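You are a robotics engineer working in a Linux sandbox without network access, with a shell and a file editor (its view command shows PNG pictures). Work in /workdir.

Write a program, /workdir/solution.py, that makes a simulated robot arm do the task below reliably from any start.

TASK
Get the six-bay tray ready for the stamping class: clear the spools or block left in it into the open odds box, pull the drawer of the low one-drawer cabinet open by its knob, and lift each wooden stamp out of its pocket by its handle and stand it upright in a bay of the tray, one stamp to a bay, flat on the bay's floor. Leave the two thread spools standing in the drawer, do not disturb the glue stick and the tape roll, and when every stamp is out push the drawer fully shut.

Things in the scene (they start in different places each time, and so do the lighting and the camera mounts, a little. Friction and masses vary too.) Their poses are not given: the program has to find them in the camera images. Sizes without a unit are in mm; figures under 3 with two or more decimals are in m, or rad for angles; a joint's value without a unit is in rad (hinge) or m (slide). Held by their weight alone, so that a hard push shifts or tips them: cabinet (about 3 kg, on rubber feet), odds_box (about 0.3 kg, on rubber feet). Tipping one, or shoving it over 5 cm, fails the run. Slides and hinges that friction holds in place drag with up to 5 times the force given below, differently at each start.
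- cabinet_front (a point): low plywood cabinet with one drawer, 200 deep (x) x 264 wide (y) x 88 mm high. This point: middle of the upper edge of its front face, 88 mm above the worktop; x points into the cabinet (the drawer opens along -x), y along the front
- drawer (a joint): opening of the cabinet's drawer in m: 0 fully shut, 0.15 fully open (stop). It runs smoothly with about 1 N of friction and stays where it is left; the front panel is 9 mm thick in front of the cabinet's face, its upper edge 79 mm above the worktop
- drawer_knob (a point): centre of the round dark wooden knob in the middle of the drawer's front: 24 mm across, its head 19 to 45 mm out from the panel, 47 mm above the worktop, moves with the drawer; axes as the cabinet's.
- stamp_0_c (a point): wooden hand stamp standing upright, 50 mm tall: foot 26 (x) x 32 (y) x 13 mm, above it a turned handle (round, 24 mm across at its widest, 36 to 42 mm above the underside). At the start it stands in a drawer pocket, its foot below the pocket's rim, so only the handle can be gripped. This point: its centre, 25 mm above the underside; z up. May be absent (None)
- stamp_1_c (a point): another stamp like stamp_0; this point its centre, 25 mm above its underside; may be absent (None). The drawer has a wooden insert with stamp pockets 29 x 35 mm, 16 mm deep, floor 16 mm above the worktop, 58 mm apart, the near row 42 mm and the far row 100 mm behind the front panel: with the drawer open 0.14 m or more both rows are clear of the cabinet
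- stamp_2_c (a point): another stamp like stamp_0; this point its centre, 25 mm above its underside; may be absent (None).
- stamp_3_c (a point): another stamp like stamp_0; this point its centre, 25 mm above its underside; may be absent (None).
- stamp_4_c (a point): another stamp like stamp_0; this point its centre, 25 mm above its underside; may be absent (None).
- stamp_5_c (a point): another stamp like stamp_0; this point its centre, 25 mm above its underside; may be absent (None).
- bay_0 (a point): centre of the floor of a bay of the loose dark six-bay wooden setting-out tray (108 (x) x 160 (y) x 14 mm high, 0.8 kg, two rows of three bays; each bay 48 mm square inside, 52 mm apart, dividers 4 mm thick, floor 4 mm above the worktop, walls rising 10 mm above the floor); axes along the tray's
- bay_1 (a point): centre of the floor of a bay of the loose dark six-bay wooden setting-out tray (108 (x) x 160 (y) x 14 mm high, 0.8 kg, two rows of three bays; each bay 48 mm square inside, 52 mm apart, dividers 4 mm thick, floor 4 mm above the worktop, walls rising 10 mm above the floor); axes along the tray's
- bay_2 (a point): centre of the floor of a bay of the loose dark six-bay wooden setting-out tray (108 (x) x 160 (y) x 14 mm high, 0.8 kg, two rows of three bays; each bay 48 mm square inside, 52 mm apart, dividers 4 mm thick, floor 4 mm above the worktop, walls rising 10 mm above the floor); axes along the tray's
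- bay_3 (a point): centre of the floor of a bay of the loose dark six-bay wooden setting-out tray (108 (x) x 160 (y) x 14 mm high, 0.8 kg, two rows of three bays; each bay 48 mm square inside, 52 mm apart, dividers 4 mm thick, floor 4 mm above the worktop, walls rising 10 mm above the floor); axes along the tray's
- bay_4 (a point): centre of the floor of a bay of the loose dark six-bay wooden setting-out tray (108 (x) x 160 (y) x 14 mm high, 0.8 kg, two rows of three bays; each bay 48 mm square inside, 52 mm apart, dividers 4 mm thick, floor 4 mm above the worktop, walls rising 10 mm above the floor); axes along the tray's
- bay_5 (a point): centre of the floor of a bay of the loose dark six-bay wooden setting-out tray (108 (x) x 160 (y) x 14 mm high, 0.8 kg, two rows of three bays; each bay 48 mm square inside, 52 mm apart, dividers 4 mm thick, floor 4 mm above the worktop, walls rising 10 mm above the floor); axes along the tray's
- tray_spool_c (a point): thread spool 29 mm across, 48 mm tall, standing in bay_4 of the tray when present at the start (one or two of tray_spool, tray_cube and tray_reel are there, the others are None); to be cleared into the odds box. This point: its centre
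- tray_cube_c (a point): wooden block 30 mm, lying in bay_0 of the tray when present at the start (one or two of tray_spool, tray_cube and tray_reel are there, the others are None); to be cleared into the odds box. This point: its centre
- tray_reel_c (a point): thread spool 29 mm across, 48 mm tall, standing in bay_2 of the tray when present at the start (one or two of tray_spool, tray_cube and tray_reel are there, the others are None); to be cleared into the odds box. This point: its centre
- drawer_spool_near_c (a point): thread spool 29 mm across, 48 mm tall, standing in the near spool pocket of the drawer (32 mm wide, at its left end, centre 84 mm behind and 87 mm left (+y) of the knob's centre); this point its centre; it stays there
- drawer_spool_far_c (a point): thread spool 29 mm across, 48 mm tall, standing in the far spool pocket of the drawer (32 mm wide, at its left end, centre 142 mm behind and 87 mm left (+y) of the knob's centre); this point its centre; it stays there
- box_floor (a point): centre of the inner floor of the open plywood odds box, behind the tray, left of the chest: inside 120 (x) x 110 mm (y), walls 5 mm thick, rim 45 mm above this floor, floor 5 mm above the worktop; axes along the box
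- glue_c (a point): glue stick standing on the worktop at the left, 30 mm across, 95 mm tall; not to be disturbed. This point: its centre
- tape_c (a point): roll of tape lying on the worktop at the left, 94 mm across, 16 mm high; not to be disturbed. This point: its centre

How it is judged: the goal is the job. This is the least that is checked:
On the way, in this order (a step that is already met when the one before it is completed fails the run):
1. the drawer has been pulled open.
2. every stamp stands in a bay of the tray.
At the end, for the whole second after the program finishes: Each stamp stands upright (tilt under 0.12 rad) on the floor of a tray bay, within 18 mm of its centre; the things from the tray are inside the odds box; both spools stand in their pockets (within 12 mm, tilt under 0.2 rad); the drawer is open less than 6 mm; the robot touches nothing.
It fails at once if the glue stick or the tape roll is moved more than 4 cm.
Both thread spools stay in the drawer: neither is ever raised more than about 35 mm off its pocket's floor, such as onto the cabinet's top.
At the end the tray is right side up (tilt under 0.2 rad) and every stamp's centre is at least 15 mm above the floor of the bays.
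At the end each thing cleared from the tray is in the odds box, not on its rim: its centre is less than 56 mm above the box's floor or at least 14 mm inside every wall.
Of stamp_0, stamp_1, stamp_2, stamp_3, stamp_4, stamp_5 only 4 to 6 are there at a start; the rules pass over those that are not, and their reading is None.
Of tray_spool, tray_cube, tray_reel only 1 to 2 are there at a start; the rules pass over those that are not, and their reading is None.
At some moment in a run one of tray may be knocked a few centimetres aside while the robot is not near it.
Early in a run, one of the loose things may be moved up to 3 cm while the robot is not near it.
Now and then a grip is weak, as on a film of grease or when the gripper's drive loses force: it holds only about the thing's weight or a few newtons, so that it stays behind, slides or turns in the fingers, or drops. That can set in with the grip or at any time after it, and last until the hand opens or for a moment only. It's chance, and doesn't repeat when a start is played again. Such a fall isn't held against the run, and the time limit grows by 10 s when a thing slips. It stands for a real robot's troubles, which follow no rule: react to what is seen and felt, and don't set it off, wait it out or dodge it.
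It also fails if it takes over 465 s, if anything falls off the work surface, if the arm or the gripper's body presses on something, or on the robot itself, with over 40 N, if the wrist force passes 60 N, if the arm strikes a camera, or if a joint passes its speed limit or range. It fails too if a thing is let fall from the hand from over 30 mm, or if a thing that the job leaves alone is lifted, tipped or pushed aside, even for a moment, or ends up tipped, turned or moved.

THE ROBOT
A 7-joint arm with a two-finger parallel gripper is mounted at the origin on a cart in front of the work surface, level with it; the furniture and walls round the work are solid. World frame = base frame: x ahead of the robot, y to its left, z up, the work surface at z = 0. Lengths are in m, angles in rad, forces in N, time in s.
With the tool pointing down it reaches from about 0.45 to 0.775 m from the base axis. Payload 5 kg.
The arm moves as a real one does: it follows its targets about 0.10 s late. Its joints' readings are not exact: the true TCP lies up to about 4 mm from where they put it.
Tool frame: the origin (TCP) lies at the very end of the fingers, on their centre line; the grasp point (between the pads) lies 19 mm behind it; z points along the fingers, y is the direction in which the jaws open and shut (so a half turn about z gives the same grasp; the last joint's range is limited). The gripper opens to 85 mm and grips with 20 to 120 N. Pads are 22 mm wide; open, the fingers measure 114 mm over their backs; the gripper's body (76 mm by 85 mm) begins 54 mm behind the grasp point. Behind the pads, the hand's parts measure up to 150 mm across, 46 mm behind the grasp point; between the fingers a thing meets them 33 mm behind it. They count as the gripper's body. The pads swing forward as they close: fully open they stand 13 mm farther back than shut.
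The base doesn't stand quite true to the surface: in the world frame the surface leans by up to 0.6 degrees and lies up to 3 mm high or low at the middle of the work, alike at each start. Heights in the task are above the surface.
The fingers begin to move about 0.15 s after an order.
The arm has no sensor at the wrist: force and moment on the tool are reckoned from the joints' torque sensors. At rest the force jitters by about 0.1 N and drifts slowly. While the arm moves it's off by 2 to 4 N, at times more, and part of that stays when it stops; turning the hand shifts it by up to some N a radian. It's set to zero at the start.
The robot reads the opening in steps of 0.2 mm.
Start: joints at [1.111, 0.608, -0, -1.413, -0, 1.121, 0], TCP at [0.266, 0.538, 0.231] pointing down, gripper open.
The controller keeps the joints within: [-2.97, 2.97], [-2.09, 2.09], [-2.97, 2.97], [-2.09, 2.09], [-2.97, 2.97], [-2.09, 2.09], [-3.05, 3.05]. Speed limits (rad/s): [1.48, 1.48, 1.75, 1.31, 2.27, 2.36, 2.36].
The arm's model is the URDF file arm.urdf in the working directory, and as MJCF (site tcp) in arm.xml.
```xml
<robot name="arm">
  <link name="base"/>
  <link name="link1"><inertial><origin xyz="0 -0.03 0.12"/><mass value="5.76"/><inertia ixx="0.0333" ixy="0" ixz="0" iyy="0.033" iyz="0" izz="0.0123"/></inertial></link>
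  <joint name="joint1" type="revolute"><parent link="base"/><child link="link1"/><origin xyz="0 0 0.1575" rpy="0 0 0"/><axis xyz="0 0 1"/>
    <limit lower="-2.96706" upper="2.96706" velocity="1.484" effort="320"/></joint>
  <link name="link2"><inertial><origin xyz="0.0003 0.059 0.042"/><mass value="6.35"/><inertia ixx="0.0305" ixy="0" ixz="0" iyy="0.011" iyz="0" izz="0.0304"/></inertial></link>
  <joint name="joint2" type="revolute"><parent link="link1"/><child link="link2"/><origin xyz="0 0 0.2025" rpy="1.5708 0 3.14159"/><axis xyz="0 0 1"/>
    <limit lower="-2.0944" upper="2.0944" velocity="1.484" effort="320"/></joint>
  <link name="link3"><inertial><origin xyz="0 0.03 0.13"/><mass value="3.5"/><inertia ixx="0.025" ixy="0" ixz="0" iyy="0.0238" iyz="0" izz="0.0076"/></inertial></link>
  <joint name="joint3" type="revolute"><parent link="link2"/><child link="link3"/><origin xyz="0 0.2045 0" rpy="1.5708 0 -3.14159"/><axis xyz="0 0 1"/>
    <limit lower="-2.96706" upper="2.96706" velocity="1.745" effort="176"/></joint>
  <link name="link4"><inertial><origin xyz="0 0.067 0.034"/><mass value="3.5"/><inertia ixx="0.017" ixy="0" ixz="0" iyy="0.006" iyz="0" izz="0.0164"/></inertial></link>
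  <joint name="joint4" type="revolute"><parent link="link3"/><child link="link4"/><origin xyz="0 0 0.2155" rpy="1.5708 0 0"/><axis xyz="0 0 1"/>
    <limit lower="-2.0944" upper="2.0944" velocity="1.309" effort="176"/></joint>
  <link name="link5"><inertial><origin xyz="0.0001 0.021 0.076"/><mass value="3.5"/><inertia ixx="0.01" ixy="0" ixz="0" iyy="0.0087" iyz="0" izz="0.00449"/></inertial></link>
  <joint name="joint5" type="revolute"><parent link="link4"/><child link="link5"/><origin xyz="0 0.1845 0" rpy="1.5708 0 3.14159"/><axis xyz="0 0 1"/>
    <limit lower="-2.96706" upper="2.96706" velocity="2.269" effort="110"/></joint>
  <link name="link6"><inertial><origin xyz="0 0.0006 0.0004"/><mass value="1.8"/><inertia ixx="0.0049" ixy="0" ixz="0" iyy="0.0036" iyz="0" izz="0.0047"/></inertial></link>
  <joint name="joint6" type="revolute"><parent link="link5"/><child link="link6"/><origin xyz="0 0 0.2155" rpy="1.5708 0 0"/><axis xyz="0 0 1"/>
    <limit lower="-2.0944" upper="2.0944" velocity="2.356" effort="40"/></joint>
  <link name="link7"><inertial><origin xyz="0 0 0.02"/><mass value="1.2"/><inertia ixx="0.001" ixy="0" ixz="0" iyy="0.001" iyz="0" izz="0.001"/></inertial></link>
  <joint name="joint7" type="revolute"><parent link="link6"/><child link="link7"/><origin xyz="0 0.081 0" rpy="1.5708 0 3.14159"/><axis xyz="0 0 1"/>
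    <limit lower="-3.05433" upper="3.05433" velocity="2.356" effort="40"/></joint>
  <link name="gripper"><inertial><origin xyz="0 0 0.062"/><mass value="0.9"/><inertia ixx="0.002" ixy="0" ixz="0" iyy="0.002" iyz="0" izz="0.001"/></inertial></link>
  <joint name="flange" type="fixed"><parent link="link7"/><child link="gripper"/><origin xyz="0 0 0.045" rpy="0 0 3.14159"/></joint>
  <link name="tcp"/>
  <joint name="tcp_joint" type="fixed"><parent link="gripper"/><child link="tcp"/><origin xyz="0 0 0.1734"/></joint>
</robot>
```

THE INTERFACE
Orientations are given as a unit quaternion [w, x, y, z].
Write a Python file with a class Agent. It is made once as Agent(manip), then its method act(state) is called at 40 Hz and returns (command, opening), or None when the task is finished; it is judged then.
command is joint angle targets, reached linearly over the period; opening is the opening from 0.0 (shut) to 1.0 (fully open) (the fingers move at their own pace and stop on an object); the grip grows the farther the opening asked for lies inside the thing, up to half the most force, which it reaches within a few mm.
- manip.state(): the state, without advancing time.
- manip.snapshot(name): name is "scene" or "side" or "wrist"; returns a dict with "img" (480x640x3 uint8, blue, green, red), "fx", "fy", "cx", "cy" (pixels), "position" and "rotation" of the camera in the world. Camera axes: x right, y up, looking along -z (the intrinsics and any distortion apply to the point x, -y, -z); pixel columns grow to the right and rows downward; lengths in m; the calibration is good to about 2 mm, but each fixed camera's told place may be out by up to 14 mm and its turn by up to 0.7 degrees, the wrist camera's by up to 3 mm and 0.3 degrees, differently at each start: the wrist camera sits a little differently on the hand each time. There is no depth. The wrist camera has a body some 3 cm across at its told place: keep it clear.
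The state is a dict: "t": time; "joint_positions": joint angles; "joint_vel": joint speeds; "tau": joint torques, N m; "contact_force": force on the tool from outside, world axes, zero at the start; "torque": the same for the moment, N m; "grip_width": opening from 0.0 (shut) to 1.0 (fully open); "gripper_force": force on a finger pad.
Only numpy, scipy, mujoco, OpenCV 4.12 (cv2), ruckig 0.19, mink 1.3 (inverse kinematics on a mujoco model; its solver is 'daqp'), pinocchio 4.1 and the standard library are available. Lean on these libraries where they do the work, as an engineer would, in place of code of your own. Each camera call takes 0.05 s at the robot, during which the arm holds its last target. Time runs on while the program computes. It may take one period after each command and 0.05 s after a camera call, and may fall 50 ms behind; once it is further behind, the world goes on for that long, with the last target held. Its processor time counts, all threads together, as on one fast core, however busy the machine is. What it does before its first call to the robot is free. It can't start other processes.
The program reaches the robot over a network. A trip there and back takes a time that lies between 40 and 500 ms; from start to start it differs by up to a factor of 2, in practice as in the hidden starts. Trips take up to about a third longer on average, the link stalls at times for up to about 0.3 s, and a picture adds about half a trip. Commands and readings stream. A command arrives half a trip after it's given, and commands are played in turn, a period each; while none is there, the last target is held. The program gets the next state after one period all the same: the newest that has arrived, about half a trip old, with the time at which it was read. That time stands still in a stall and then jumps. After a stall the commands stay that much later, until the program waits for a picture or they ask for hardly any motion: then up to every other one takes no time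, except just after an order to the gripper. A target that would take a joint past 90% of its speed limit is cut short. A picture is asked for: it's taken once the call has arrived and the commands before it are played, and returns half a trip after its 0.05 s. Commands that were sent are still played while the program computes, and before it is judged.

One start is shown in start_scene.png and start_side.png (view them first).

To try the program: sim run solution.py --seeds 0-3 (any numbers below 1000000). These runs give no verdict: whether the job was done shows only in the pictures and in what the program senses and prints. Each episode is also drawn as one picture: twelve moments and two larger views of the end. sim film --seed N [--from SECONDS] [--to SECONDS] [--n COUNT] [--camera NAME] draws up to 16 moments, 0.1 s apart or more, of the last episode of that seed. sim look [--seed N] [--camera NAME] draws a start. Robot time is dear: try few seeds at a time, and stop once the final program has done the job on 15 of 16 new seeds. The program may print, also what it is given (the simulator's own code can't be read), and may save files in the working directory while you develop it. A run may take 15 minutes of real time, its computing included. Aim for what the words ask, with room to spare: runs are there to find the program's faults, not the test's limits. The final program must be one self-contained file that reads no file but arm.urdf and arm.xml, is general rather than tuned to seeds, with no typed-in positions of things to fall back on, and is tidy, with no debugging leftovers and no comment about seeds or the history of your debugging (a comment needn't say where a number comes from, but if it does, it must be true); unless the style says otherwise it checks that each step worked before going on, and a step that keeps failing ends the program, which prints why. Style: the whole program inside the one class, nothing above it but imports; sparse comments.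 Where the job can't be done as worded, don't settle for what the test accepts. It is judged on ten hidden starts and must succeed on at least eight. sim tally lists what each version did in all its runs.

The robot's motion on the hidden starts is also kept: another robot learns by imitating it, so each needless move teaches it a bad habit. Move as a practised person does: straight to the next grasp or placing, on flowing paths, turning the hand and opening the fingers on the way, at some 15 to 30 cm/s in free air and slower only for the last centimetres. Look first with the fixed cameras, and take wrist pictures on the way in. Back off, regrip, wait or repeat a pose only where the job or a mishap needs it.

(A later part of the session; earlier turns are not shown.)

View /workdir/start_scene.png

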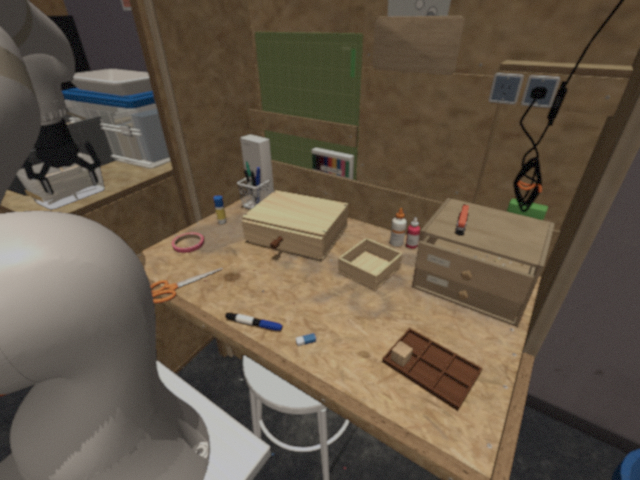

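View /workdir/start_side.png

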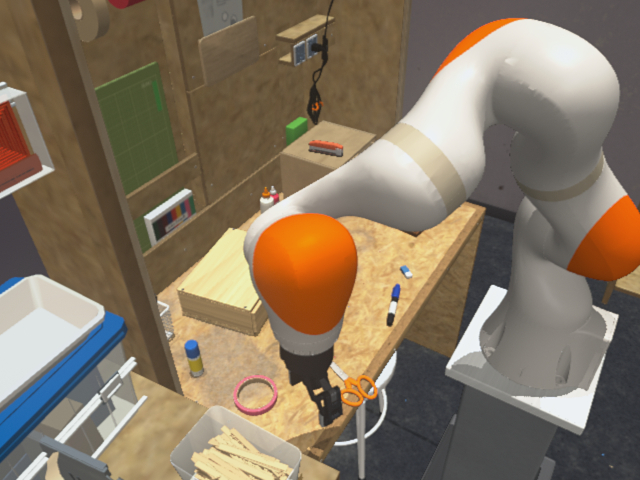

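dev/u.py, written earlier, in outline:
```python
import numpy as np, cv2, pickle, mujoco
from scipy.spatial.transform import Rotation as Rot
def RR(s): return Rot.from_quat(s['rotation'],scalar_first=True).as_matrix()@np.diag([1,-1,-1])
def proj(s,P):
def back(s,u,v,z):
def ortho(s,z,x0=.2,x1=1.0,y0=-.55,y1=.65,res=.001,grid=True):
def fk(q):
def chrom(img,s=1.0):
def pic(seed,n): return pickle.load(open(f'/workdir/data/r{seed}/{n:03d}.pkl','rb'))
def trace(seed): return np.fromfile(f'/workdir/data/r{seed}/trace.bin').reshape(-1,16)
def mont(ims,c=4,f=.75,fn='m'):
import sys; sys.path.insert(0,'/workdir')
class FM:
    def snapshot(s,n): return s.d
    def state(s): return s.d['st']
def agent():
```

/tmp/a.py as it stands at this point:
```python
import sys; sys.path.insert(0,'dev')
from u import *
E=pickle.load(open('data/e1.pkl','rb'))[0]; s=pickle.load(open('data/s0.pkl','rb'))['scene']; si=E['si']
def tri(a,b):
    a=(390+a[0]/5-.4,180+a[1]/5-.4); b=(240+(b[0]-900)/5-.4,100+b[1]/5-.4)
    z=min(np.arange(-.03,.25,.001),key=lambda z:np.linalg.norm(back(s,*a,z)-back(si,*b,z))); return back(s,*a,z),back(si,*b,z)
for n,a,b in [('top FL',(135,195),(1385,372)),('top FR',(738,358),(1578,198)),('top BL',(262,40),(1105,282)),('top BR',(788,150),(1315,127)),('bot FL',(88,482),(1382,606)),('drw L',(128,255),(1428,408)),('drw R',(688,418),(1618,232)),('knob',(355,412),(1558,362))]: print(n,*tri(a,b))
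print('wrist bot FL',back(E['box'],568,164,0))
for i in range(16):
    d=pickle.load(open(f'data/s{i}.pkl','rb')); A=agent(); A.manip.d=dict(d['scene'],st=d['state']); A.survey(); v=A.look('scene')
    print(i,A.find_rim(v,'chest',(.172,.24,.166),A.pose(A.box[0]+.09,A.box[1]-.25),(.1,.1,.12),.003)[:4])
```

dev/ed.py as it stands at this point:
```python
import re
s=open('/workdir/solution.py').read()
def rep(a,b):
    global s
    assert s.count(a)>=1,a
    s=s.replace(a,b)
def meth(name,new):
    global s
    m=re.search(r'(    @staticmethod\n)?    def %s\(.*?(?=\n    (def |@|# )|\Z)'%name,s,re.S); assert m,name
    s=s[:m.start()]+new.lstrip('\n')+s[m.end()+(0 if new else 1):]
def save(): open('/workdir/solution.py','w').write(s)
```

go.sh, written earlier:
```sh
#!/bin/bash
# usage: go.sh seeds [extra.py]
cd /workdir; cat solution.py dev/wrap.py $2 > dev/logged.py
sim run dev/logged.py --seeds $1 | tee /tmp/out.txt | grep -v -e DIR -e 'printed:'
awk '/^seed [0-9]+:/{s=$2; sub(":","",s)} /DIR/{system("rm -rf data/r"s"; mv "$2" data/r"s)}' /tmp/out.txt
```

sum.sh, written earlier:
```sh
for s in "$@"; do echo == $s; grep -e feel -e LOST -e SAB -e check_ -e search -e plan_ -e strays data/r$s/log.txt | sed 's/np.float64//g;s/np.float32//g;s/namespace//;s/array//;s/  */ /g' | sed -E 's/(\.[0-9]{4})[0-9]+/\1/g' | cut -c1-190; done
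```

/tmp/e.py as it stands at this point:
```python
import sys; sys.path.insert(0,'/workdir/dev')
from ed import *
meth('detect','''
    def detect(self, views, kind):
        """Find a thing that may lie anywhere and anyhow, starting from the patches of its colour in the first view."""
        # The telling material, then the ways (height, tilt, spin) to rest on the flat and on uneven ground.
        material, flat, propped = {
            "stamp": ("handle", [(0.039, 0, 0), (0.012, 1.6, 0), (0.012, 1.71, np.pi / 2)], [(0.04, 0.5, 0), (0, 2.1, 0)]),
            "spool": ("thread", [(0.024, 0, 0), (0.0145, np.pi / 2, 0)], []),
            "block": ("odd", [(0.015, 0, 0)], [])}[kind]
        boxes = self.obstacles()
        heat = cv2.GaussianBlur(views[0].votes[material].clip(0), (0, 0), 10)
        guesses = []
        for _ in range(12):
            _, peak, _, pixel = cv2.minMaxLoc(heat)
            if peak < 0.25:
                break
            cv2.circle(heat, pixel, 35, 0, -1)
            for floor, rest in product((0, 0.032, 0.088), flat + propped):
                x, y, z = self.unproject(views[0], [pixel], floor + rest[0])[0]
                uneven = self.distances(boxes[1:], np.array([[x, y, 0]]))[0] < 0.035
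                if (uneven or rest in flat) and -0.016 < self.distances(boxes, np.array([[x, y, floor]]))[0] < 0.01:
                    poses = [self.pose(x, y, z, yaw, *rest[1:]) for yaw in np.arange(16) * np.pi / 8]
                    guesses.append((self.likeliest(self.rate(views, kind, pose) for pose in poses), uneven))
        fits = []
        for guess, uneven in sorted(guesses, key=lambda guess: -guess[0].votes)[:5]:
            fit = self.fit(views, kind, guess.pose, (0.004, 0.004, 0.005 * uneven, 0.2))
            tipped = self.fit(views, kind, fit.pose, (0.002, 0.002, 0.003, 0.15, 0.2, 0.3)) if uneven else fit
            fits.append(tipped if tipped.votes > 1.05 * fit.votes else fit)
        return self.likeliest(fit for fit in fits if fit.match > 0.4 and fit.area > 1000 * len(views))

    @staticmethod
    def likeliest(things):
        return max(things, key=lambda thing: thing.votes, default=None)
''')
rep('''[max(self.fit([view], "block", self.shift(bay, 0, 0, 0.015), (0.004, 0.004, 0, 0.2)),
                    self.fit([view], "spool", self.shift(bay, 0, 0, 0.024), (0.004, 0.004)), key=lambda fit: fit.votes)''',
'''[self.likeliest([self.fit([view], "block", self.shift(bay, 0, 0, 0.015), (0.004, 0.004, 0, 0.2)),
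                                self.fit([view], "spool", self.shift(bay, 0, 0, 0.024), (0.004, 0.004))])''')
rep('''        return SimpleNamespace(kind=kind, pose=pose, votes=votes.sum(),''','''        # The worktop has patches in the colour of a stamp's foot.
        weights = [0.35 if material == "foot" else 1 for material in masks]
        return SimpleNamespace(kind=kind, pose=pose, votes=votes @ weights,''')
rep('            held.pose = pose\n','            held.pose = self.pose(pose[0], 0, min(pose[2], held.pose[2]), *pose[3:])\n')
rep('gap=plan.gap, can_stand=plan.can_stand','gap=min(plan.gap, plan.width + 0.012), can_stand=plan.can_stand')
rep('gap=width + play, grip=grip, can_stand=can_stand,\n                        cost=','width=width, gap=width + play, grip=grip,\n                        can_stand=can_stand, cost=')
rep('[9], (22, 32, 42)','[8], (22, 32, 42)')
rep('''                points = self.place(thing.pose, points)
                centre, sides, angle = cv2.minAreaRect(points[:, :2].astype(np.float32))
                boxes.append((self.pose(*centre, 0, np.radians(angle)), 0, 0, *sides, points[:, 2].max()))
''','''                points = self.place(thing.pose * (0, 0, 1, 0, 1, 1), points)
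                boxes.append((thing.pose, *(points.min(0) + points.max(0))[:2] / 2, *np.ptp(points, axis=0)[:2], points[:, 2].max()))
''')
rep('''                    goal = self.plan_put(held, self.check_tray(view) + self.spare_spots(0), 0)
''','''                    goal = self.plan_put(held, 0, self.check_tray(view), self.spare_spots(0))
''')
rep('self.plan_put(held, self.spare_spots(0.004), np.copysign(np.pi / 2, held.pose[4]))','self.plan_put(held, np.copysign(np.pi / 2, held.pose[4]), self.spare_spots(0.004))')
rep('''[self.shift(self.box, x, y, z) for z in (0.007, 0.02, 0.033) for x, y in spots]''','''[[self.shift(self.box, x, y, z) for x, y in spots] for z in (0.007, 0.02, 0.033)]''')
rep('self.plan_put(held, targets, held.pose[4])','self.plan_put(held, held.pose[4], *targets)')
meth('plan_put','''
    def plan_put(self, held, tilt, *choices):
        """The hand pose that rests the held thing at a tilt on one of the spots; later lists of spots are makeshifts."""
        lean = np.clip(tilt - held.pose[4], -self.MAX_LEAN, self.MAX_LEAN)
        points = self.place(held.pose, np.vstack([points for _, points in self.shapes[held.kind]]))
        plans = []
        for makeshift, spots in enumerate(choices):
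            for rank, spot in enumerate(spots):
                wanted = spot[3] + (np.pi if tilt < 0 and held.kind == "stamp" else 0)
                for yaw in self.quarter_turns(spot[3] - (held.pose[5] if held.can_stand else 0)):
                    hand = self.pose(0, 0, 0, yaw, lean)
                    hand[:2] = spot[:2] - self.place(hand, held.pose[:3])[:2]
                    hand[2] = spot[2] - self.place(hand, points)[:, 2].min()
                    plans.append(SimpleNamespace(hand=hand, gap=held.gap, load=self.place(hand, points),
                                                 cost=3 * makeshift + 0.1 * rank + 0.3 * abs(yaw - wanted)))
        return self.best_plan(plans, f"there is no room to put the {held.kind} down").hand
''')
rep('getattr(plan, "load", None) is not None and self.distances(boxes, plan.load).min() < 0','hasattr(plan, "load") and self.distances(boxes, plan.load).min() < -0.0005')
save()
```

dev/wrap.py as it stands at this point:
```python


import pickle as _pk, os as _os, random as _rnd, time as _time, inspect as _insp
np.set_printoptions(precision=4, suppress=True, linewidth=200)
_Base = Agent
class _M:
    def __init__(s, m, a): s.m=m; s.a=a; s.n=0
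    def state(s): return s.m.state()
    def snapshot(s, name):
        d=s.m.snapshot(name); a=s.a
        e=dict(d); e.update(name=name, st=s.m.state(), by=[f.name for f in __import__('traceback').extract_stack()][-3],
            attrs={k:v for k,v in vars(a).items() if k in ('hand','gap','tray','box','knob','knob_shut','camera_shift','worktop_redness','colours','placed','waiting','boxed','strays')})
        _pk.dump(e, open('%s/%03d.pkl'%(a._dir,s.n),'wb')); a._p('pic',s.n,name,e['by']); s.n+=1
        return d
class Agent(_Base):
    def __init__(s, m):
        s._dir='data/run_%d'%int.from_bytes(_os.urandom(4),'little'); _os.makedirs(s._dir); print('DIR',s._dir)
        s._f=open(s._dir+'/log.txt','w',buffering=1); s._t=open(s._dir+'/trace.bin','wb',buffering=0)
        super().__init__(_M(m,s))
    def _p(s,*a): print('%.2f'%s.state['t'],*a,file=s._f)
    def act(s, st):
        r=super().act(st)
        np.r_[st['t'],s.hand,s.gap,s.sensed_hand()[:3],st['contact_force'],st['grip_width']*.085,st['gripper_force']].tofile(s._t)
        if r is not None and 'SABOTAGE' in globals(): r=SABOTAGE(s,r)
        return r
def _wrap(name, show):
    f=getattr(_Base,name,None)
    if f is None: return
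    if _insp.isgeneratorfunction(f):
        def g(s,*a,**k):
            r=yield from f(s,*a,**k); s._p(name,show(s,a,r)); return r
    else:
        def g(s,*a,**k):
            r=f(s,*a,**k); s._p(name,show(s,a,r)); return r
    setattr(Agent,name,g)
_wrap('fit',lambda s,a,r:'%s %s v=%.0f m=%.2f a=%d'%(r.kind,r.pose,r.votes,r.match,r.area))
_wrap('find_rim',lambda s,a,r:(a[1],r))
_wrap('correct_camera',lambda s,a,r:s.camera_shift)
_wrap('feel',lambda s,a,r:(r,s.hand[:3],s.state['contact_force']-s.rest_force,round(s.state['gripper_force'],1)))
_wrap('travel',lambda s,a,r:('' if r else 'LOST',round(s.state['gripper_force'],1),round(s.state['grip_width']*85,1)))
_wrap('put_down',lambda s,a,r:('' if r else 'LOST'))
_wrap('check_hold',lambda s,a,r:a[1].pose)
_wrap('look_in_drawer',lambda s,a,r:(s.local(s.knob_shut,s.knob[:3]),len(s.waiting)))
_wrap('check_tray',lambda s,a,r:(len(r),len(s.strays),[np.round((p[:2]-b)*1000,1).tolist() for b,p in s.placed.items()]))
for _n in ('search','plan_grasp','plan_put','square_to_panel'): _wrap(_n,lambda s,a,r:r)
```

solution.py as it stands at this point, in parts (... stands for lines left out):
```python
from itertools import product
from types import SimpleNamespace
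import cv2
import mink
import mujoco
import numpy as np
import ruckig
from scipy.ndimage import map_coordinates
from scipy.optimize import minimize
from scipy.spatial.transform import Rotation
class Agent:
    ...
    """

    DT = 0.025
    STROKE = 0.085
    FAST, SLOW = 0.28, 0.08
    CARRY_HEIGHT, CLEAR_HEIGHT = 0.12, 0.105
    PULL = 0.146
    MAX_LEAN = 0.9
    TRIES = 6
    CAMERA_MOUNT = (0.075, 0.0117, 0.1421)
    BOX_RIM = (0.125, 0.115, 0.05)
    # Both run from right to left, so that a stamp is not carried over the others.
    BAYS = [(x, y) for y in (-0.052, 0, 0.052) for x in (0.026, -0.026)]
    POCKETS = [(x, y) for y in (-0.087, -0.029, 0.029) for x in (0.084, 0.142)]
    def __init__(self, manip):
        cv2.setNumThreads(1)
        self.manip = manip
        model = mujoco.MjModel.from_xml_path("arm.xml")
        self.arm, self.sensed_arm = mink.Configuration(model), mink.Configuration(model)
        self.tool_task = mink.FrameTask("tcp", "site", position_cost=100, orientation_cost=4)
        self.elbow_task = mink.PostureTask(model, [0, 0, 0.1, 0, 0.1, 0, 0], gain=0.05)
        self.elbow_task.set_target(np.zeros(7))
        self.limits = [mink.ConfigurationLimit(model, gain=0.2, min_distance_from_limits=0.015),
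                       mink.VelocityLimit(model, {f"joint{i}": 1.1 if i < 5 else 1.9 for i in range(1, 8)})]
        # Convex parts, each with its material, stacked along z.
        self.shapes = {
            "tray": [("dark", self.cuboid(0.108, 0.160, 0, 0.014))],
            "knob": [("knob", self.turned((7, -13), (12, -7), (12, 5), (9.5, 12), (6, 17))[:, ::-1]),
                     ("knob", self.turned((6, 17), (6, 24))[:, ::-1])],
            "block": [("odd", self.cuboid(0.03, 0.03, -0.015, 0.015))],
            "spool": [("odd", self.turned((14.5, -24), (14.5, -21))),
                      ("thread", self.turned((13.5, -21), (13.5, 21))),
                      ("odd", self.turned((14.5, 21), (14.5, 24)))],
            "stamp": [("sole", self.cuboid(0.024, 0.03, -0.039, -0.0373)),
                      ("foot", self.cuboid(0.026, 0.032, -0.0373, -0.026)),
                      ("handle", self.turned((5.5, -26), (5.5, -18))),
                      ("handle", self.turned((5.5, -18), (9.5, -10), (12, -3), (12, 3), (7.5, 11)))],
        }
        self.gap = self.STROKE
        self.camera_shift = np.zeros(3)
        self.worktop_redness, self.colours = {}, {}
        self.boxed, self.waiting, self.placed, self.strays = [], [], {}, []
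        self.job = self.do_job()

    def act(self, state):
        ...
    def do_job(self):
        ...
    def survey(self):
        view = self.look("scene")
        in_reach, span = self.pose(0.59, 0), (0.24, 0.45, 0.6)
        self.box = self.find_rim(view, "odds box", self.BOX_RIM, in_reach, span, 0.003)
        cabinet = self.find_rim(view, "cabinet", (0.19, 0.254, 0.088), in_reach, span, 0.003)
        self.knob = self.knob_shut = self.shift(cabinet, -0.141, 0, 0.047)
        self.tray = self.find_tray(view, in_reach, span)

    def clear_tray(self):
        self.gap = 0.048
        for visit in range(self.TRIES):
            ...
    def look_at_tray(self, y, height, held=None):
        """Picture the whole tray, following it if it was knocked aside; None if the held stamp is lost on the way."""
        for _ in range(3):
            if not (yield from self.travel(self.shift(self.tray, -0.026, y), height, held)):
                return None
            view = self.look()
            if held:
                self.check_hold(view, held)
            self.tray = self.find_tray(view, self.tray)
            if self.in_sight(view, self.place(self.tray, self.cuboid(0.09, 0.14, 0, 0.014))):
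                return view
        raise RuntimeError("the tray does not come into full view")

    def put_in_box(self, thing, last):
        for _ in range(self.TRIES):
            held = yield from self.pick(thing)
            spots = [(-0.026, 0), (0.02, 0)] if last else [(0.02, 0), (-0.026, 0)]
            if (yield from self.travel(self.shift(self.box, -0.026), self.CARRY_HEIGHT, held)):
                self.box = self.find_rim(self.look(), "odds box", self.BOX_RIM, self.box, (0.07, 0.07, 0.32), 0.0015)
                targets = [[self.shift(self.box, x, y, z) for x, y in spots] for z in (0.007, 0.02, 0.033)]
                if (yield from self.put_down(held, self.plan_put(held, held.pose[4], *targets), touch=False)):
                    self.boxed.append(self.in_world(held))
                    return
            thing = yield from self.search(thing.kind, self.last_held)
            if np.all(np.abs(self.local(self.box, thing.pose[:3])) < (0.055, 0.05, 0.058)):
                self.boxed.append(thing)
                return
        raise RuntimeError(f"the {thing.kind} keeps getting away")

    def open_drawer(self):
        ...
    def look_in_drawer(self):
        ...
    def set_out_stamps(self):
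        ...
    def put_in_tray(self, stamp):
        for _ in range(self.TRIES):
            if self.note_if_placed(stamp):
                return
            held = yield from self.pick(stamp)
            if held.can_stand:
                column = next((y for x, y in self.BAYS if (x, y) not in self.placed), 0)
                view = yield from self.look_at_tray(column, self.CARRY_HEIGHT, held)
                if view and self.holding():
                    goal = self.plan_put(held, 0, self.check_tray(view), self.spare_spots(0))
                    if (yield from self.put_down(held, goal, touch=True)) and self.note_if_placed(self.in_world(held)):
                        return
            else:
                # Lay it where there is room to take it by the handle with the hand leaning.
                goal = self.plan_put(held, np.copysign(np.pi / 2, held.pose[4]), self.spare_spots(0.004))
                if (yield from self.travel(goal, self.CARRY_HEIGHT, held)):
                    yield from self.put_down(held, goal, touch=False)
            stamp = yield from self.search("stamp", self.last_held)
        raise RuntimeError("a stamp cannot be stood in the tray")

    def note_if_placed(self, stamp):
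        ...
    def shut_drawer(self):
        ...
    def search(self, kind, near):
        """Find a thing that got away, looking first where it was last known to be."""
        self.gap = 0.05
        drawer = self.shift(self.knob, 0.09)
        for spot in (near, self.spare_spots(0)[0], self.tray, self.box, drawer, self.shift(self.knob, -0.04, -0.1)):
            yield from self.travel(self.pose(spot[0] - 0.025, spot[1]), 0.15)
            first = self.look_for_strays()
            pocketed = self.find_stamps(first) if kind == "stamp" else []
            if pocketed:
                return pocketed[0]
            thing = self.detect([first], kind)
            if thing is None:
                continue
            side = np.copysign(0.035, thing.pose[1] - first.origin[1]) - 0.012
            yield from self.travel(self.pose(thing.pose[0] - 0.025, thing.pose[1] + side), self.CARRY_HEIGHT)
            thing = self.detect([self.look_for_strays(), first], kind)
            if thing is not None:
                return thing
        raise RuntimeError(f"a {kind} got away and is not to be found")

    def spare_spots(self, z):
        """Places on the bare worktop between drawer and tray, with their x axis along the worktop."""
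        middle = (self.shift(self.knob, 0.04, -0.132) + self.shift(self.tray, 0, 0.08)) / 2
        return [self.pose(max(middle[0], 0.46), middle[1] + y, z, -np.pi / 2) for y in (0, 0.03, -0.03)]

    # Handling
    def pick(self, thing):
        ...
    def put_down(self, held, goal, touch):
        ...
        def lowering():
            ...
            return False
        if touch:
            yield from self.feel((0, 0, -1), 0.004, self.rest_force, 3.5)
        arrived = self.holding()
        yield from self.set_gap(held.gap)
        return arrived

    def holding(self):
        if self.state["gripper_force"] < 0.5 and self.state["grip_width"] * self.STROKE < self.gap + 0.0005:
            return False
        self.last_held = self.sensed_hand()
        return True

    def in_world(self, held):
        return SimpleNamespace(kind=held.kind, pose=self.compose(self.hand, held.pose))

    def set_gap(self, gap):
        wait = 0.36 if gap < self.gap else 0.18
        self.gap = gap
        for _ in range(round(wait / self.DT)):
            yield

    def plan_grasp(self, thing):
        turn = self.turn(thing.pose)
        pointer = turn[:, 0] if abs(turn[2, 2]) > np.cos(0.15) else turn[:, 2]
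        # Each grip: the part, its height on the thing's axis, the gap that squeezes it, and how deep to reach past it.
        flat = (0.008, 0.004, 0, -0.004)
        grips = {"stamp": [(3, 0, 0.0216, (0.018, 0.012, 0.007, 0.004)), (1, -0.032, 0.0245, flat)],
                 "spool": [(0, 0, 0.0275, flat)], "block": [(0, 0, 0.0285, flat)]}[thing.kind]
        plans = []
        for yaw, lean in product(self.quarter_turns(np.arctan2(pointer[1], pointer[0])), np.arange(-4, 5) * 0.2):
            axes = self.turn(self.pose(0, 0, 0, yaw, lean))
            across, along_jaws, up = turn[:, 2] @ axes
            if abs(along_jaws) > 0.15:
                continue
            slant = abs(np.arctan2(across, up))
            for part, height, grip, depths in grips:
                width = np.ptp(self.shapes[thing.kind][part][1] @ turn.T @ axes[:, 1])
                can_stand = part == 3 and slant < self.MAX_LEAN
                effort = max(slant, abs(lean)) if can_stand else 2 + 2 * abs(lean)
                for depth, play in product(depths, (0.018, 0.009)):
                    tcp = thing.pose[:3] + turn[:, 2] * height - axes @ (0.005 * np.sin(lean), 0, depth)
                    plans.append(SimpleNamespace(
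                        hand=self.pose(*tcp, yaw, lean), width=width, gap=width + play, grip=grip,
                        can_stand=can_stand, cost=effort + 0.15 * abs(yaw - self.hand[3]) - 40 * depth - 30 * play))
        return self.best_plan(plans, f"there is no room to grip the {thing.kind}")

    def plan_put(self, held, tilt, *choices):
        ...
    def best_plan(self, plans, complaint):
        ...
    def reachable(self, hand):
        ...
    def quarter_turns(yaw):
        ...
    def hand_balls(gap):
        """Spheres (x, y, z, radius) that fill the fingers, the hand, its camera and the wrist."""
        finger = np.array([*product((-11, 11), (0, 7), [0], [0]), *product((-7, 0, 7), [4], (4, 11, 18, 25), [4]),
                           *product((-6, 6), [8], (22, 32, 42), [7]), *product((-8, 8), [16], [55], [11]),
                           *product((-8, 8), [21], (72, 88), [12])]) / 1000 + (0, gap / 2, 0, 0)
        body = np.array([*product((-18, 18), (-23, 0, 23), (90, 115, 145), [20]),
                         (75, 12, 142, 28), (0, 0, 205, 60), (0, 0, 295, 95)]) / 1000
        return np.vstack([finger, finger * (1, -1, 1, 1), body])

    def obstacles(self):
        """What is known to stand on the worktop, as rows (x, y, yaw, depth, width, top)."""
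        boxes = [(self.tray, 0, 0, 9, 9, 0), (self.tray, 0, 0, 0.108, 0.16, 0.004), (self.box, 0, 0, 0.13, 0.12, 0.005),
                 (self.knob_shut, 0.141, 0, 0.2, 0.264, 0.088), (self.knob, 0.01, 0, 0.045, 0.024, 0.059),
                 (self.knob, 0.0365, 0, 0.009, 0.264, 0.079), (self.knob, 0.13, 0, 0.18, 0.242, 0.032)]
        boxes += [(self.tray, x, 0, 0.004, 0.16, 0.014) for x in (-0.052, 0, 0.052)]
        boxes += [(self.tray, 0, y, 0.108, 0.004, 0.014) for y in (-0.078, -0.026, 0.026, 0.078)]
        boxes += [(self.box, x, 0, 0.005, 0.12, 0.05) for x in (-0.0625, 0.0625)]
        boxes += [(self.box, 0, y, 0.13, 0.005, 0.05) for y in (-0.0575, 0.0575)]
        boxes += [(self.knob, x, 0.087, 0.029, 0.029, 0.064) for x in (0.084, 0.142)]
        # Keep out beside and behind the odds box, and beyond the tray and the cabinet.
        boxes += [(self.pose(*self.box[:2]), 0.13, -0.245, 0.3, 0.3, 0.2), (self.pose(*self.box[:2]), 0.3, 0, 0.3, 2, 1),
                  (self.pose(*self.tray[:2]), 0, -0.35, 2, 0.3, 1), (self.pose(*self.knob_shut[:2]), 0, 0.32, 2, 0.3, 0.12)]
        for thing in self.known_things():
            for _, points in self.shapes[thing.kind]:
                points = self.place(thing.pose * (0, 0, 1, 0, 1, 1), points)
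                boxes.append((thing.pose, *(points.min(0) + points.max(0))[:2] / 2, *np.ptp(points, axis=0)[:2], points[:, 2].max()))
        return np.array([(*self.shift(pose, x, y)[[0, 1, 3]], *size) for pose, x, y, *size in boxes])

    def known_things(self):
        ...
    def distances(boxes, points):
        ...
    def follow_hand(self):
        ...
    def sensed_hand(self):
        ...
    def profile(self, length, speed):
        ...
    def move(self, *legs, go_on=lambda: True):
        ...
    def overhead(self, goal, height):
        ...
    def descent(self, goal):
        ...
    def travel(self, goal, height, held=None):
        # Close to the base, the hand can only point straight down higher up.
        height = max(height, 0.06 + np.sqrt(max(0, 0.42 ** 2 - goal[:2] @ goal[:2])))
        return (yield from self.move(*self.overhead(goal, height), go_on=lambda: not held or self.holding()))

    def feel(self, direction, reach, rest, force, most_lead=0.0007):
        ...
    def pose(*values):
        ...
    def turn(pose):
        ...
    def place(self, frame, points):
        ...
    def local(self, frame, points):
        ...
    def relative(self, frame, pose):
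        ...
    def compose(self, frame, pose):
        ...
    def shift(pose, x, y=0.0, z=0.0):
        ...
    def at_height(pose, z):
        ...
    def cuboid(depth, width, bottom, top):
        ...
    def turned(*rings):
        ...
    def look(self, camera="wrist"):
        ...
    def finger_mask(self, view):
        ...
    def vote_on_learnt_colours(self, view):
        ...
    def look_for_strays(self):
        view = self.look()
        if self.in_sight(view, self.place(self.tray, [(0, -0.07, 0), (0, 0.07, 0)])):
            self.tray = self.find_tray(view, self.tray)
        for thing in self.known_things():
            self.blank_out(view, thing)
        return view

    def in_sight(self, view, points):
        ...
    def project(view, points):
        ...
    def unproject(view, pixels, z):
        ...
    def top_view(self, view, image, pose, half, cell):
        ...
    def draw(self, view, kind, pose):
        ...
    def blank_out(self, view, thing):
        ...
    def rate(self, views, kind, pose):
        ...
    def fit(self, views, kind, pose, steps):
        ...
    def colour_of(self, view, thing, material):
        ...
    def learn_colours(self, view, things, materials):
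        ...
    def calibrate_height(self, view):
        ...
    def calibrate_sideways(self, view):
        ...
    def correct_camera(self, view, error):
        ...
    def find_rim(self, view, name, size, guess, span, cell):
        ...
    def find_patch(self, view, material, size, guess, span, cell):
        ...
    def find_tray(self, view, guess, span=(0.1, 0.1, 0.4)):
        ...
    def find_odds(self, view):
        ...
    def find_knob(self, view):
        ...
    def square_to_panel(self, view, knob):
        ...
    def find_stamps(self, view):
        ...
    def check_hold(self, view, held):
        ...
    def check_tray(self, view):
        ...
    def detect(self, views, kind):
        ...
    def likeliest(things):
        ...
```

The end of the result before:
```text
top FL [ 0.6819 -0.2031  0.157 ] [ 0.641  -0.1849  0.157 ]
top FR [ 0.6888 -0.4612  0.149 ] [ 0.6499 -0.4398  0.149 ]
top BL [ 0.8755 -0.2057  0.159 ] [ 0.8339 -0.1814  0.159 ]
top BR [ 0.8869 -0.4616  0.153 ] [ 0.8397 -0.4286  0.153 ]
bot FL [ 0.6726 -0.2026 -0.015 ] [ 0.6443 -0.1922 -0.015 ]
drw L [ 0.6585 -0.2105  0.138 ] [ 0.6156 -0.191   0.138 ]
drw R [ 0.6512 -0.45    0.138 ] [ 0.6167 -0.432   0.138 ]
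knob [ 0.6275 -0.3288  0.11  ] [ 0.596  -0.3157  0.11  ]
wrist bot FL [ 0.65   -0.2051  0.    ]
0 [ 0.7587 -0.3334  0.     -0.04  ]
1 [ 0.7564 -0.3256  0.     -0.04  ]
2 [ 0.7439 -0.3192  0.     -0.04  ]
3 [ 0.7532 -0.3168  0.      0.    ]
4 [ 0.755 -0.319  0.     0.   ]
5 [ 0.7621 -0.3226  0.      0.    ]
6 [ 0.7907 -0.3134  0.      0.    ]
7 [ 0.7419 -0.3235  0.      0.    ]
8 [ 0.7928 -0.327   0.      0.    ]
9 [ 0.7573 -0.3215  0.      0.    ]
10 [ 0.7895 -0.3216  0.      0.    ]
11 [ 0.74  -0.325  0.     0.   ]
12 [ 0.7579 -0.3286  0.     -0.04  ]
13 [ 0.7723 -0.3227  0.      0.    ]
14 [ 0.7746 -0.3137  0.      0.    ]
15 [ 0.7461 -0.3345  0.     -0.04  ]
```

```bash
cd /workdir; cat > /tmp/a.py <<'E'
import sys,glob; sys.path.insert(0,'dev')
from u import *
for size in ((.18,.24,.168),(.184,.244,.162),(.176,.236,.174)):
  o=[]
  for i in range(10,20):
    if i==18: continue
    box=pic(i,len(glob.glob(f'data/r{i}/*.pkl'))-1)['attrs']['box']
    A=agent(); v=load(A,pic(i,0),False); A.survey()
    c=A.find_rim(v,'chest',size,A.pose(A.box[0]+.09,A.box[1]-.25),(.1,.1,.12),.003); o.append((c-A.box+box)[:2])
  print(size,np.array(o).T)
E
python /tmp/a.py
```

```text
(0.18, 0.24, 0.168) [[ 0.7595  0.759   0.7575  0.7649  0.7582  0.7572  0.7424  0.7544  0.7462]
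 [-0.3301 -0.3239 -0.3276 -0.3307 -0.3322 -0.3227 -0.3425 -0.3283 -0.3237]]
(0.184, 0.244, 0.162) [[ 0.772   0.771   0.7695  0.7769  0.7702  0.7692  0.7543  0.7664  0.7582]
 [-0.3261 -0.3239 -0.3276 -0.3337 -0.3292 -0.3232 -0.3415 -0.3283 -0.3207]]
(0.176, 0.236, 0.174) [[ 0.7623  0.747   0.7455  0.7499  0.7402  0.7451  0.7304  0.7424  0.7342]
 [-0.3332 -0.3239 -0.3246 -0.3337 -0.3322 -0.3252 -0.342  -0.3313 -0.3237]]
```

```bash
cd /workdir; cat > /tmp/e.py <<'E'
import sys; sys.path.insert(0,'/workdir/dev')
from ed import *
rep('MAX_LEAN = 0.9','MAX_LEAN = 0.96')
rep('np.arange(-4, 5) * 0.2)','np.linspace(-0.84, 0.84, 9))')
rep('(14.5, -21)','(14.5, -19.5)'); rep('(13.5, -21), (13.5, 21)','(13.5, -19.5), (13.5, 19.5)'); rep('(14.5, 21)','(14.5, 19.5)')
rep('''        self.tray = self.find_tray(view, in_reach, span)
''','''        self.tray = self.find_tray(view, in_reach, span)
        right_of_box = self.pose(self.box[0] + 0.09, self.box[1] - 0.25)
        chest = self.find_rim(view, "chest", (0.176, 0.236, 0.174), right_of_box, (0.1, 0.1, 0.12), 0.003)
        self.box_to_chest = (chest - self.box)[:2]
''')
import ed
a=ed.s.index('        # Keep out beside'); b=ed.s.index('        for thing in self.known_things():\n            for _')
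ed.s=ed.s[:a]+'''        # Keep out of the chest with its half-open drawer, and away from the back and the two ends of the worktop.
        boxes += [(self.pose(*self.box[:2]), *self.box_to_chest, 0.24, 0.26, 0.18),
                  (self.pose(*self.box[:2]), 0.3, 0, 0.3, 2, 1),
                  (self.pose(*self.tray[:2]), 0, -0.42, 2, 0.3, 1),
                  (self.pose(*self.knob_shut[:2]), 0, 0.32, 2, 0.3, 0.12)]
'''+ed.s[b:]
rep('(75, 12, 142, 28)','(75, 12, 142, 25)')
meth('holding','''
    def holding(self):
        force, closed = self.state["gripper_force"], self.state["grip_width"] * self.STROKE < self.gap + 0.0005
        if (force < 0.5 and closed) or (force < 0.005 and self.state["t"] > self.grip_due):
            return False
        self.last_held = self.sensed_hand()
        return True
''')
rep('''        self.gap = gap
        for _''','''        self.gap, self.grip_due = gap, self.state["t"] + 1.8
        for _''')
rep('''        return (yield from self.move(*self.overhead(goal, height), go_on=lambda: not held or self.holding()))
''','''        while not (yield from self.move(*self.overhead(goal, height), go_on=lambda: not held or self.holding())):
            if not self.holding():
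                return False
        return True
''')
rep('''        drawer = self.shift(self.knob, 0.09)
        for spot in (near, self.spare_spots(0)[0], self.tray, self.box, drawer, self.shift(self.knob, -0.04, -0.1)):
''','''        others = [self.spare_spots(0)[0], self.tray, self.box, self.shift(self.knob, 0.09),
                  self.shift(self.knob, -0.04, -0.1), self.shift(self.tray, 0.09)]
        for spot in [near, *sorted(others, key=lambda spot: np.linalg.norm((spot - near)[:2]))]:
''')
rep('''            if held:
                self.check_hold''','''            if held:
                if not self.holding():
                    return None
                self.check_hold''')
rep('if view and self.holding():','if view:')
rep('search(thing.kind, self.last_held)','search(thing.kind, self.landing_spot())')
rep('search("stamp", self.last_held)','search("stamp", self.landing_spot())')
rep('''    def spare_spots(''','''    def landing_spot(self):
        """A dropped thing flies on a little in the direction in which it was carried."""
        return self.last_held + np.clip(self.hand - self.last_held, -0.05, 0.05)

    def spare_spots(''')
save()
E
python /tmp/e.py; sed -i "s/'boxed','strays'/'boxed','strays','box_to_chest'/" dev/wrap.py
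(cat dev/sab.py; echo "KINDS=('stamp','spool','block'); NMAX=5; WHEN=[(.3,1.5),(.2,2.)]") > /tmp/sab1.py
time dev/go.sh 7,8,19 /tmp/sab1.py; bash dev/sum.sh 7 8 19 | grep -v -e 'hold \[ *-\?0\. ' | cut -c1-170
```

```text
seed 7: stopped at 27.52 s: the force at the wrist passed 60 N (27.52 s, 4.02 s of it while the program computed)
  peaks (forces smoothed over 0.04 s; joint_speed as a share of its limit): {'wrist_N': 87.48, 'joint_speed': 0.67}
seed 8: stopped at 11.95 s: the force at the wrist passed 60 N (11.95 s, 0.57 s of it while the program computed)
  peaks (forces smoothed over 0.04 s; joint_speed as a share of its limit): {'wrist_N': 62.86, 'joint_speed': 0.47}
seed 19: ran (117.59 s, 4.22 s of it while the program computed)
  peaks (forces smoothed over 0.04 s; joint_speed as a share of its limit): {'wrist_N': 17.18, 'joint_speed': 0.52}
    Done: 1 in the odds box, 4 stamps in the tray, drawer shut.
seed 7 drawn, picture: /workdir/pics/film_39_7.png
seed 8 drawn, picture: /workdir/pics/film_39_8.png
seed 19 drawn, picture: /workdir/pics/film_39_19.png
3 run
== 7
4.59 plan_grasp (hand=([ 0.4002, -0.2222, 0.019 , 0.2527, 0. , 0. ]), width=(0.03), gap=(0.048), grip=0.0285, can_stand=False, cost=(1.4685), room=(0.0049))
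6.32 SABOTAGE in 1.4
8.27 travel ('LOST', 0.0, 34.3)
8.88 pic 2 wrist look_for_strays
10.61 pic 3 wrist look_for_strays
11.14 search (kind='block', pose=([ 0.6791, -0.1071, 0.2557, -1.147 , 0.7788, -0.0841]), votes=(122611.6562), area=np.int64(256699), match=(0.4776))
11.14 plan_grasp (hand=([ 0.6791, -0.1071, 0.2477, -1.147 , 0. , 0. ]), width=(0.0324), gap=(0.0504), grip=0.0285, can_stand=False, cost=(1.3120), room=(0.0187))
15.03 travel ('LOST', 0.0, 28.5)
16.29 pic 4 wrist look_for_strays
17.77 pic 5 wrist look_for_strays
19.66 pic 6 wrist look_for_strays
21.85 pic 7 wrist look_for_strays
22.29 search (kind='block', pose=([ 0.5827, -0.1325, 0.111 , -2.0112, 0. , 0. ]), votes=(18083.5058), area=np.int64(23919), match=(0.7560))
22.29 plan_grasp (hand=([ 0.5827, -0.1325, 0.103 , -0.4404, 0. , 0. ]), width=(0.0300), gap=(0.048), grip=0.0285, can_stand=False, cost=(1.2060), room=(0.0243))
25.02 travel ('LOST', 0.0, 28.5)
25.70 pic 8 wrist look_for_strays
== 8
5.28 plan_grasp (hand=([ 0.4405, -0.258 , 0.019 , -0.2306, 0. , 0. ]), width=(0.0300), gap=(0.0480), grip=0.0285, can_stand=False, cost=(1.4742), room=(0.0049))
7.06 SABOTAGE in 1.2
8.90 travel ('LOST', 0.0, 34.3)
9.65 pic 2 wrist look_for_strays
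== 19
4.65 plan_grasp (hand=([ 0.4636, -0.2811, 0.02 , 0.0097, 0. , 0. ]), width=(0.029), gap=(0.047), grip=0.0275, can_stand=False, cost=(1.1418), room=(0.006))
6.42 SABOTAGE in 0.65
8.13 travel ('LOST', 0.0, 27.4)
8.95 pic 2 wrist look_for_strays
10.22 pic 3 wrist look_for_strays
11.77 pic 4 wrist look_for_strays
13.31 pic 5 wrist look_for_strays
13.79 search (kind='spool', pose=([ 0.5034, -0.2503, 0.0182, 1.2446, 1.5708, 0. ]), votes=(8046.7054), area=np.int64(9151), match=(0.8738))
13.79 plan_grasp (hand=([ 0.5034, -0.2503, 0.0182, 1.2446, 0. , 0. ]), width=(0.0289), gap=(0.047), grip=0.0275, can_stand=False, cost=(1.6466), room=(0.0041))
19.63 plan_put [ 0.6062 -0.0697 0.0215 -0.04 0. 0. ]
28.45 plan_grasp (hand=([ 0.5164, 0.1623, 0.037 , -0.056 , 0. , 0. ]), width=(0.0239), gap=(0.0419), grip=0.0216, can_stand=np.True_, cost=(-1.2599), room=(0.0050))
30.08 SABOTAGE in 0.225
31.36 travel ('LOST', 0.0, 21.6)
32.12 pic 9 wrist look_for_strays
32.50 search (kind='stamp', pose=([ 0.5171, 0.1628, 0.055 , -0.056 , 0. , 0. ]), votes=(2305.4228), area=np.int64(3356), match=(0.8373))
32.50 plan_grasp (hand=([ 0.5171, 0.1628, 0.037 , -0.056 , 0. , 0. ]), width=(0.0239), gap=(0.0419), grip=0.0216, can_stand=np.True_, cost=(-1.2516), room=(0.0050))
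37.26 check_tray (6, 0, [])
37.26 plan_put [ 0.5094 -0.3044 0.025 0.0067 0. 0. ]
39.09 feel (True, ([ 0.5094, -0.3044, 0.0248]), array([-1.7754, -0.8918, 6.5245]), 11.7)
39.27 plan_grasp (hand=([ 0.575 , 0.1581, 0.037 , -0.056 , 0. , 0. ]), width=(0.0239), gap=(0.0419), grip=0.0216, can_stand=np.True_, cost=(-1.2505), room=(0.0050))
42.77 SABOTAGE in 1.275
44.78 travel ('LOST', 0.0, 22.0)
45.61 pic 11 wrist look_for_strays
47.34 pic 12 wrist look_for_strays
47.78 search (kind='stamp', pose=([ 0.5127, -0.1607, 0.0122, 4.6466, 1.6718, -1.5506]), votes=(5356.4388), area=np.int64(8175), match=(0.8124))
47.78 plan_grasp (hand=([ 0.5148, -0.1289, 0.0074, 1.505 , 0. , 0. ]), width=(0.0266), gap=(0.0446), grip=0.0245, can_stand=False, cost=(1.3657), room=(0.0058))
51.23 plan_put [0.4764 0.0048 0.0123 1.5708 0.101 0. ]
56.50 pic 13 wrist look_for_strays
58.27 pic 14 wrist look_for_strays
58.73 search (kind='stamp', pose=([ 0.475 , -0.0271, 0.012 , 4.6904, 1.71 , 1.5708]), votes=(4880.6685), area=np.int64(7681), match=(0.8854))
58.73 plan_grasp (hand=([ 0.4752, -0.0217, 0.0121, 1.5488, -0.84 , 0. ]), width=(0.0239), gap=(0.0419), grip=0.0216, can_stand=np.True_, cost=(0.4023), room=(0.0039))
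65.97 feel (False, ([ 0.4752, -0.0217, 0.0121]), array([-1.598 , -0.5161, 1.1887]), 0.0)
71.06 check_hold [-0.0037 -0. 0.004 0. -0.87 -1.5708]
71.06 check_tray (5, 0, [[-0.6, -1.4]])
71.06 plan_put [ 0.4571 -0.3052 0.0376 1.5739 0.87 0. ]
77.33 feel (True, ([ 0.4571, -0.3052, 0.0358]), array([-2.7252, -0.4354, 4.7896]), 9.9)
77.48 plan_grasp (hand=([ 0.5194, 0.2207, 0.037 , -0.056 , 0. , 0. ]), width=(0.0239), gap=(0.0419), grip=0.0216, can_stand=np.True_, cost=(-1.0155), room=(0.0050))
83.14 SABOTAGE in 1.675
85.55 travel ('LOST', 0.0, 22.9)
86.40 pic 16 wrist look_for_strays
87.69 pic 17 wrist look_for_strays
88.12 search (kind='stamp', pose=([ 0.4745, -0.12 , 0.039 , 0.0085, 0. , 0. ]), votes=(4443.6797), area=np.int64(6407), match=(0.9242))
88.12 plan_grasp (hand=([ 0.4745, -0.12 , 0.021 , 0.0085, 0. , 0. ]), width=(0.0240), gap=(0.042), grip=0.0216, can_stand=np.True_, cost=(-1.2587), room=(0.0210))
92.31 check_tray (4, 0, [[-0.9, -2.2], [-2.8, -3.9]])
92.31 plan_put [ 0.5083 -0.2528 0.025 0.0066 0. 0. ]
94.15 feel (True, ([ 0.5083, -0.2528, 0.0247]), array([-0.5635, -1.9809, 4.8587]), 11.7)
94.33 plan_grasp (hand=([ 0.5231, 0.2791, 0.037 , -0.056 , 0. , 0. ]), width=(0.0239), gap=(0.0419), grip=0.0216, can_stand=np.True_, cost=(-1.2506), room=(0.0050))
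98.04 SABOTAGE in 0.4
99.48 travel ('LOST', 0.0, 21.6)
100.29 pic 19 wrist look_for_strays
100.69 search (kind='stamp', pose=([ 0.5231, 0.2787, 0.055 , -0.056 , 0. , 0. ]), votes=(2335.8021), area=np.int64(3605), match=(0.6747))
100.69 plan_grasp (hand=([ 0.5231, 0.2787, 0.037 , -0.056 , 0. , 0. ]), width=(0.0239), gap=(0.0419), grip=0.0216, can_stand=np.True_, cost=(-1.2516), room=(0.0050))
105.67 check_tray (3, 0, [[-0.9, -2.1], [-2.6, -3.7], [-0.3, -1.4]])
105.67 plan_put [ 0.4563 -0.253 0.025 0.0066 0. 0. ]
107.17 feel (True, ([ 0.4563, -0.253 , 0.0247]), array([-0.1303, 0.0541, 5.8748]), 11.8)
108.85 check_tray (2, 0, [[-0.9, -2.4], [-2.3, -4.6], [-0.6, -2.2], [-2.3, -1.1]])
114.67 feel (True, ([0.5592, 0.2472, 0.032 ]), array([-9.5932, 6.9647, 2.6709]), 5.0)

real	5m3.539s
user	0m0.081s
sys	0m0.040s
```

```bash
cd /workdir; cat > /tmp/a.py <<'E'
import sys,time,glob; sys.path.insert(0,'dev')
from u import *
ims=[]
cm=lambda c,a,b:cv2.applyColorMap(np.clip((c-a)/(b-a)*255,0,255).astype(np.uint8),cv2.COLORMAP_TURBO)
for s,n in [(7,2),(7,5),(7,6),(8,2),(19,2),(19,3)]:
    A=agent(); d=pic(s,n); v=load(A,d); c=A.colours['odd']; print(c)
    ims+=[d['img'],cm(np.hypot(v.warm-c[0],(v.yellow-c[1])/1.7),0,.08)]
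mont(ims,4,.75)
E
python /tmp/a.py
```

View /workdir/pics/m.png

```text
[0.2728 0.3637]
[0.2728 0.3637]
[0.2728 0.3637]
[0.3273 0.4207]
[0.2804 0.3786]
[0.2804 0.3786]
```

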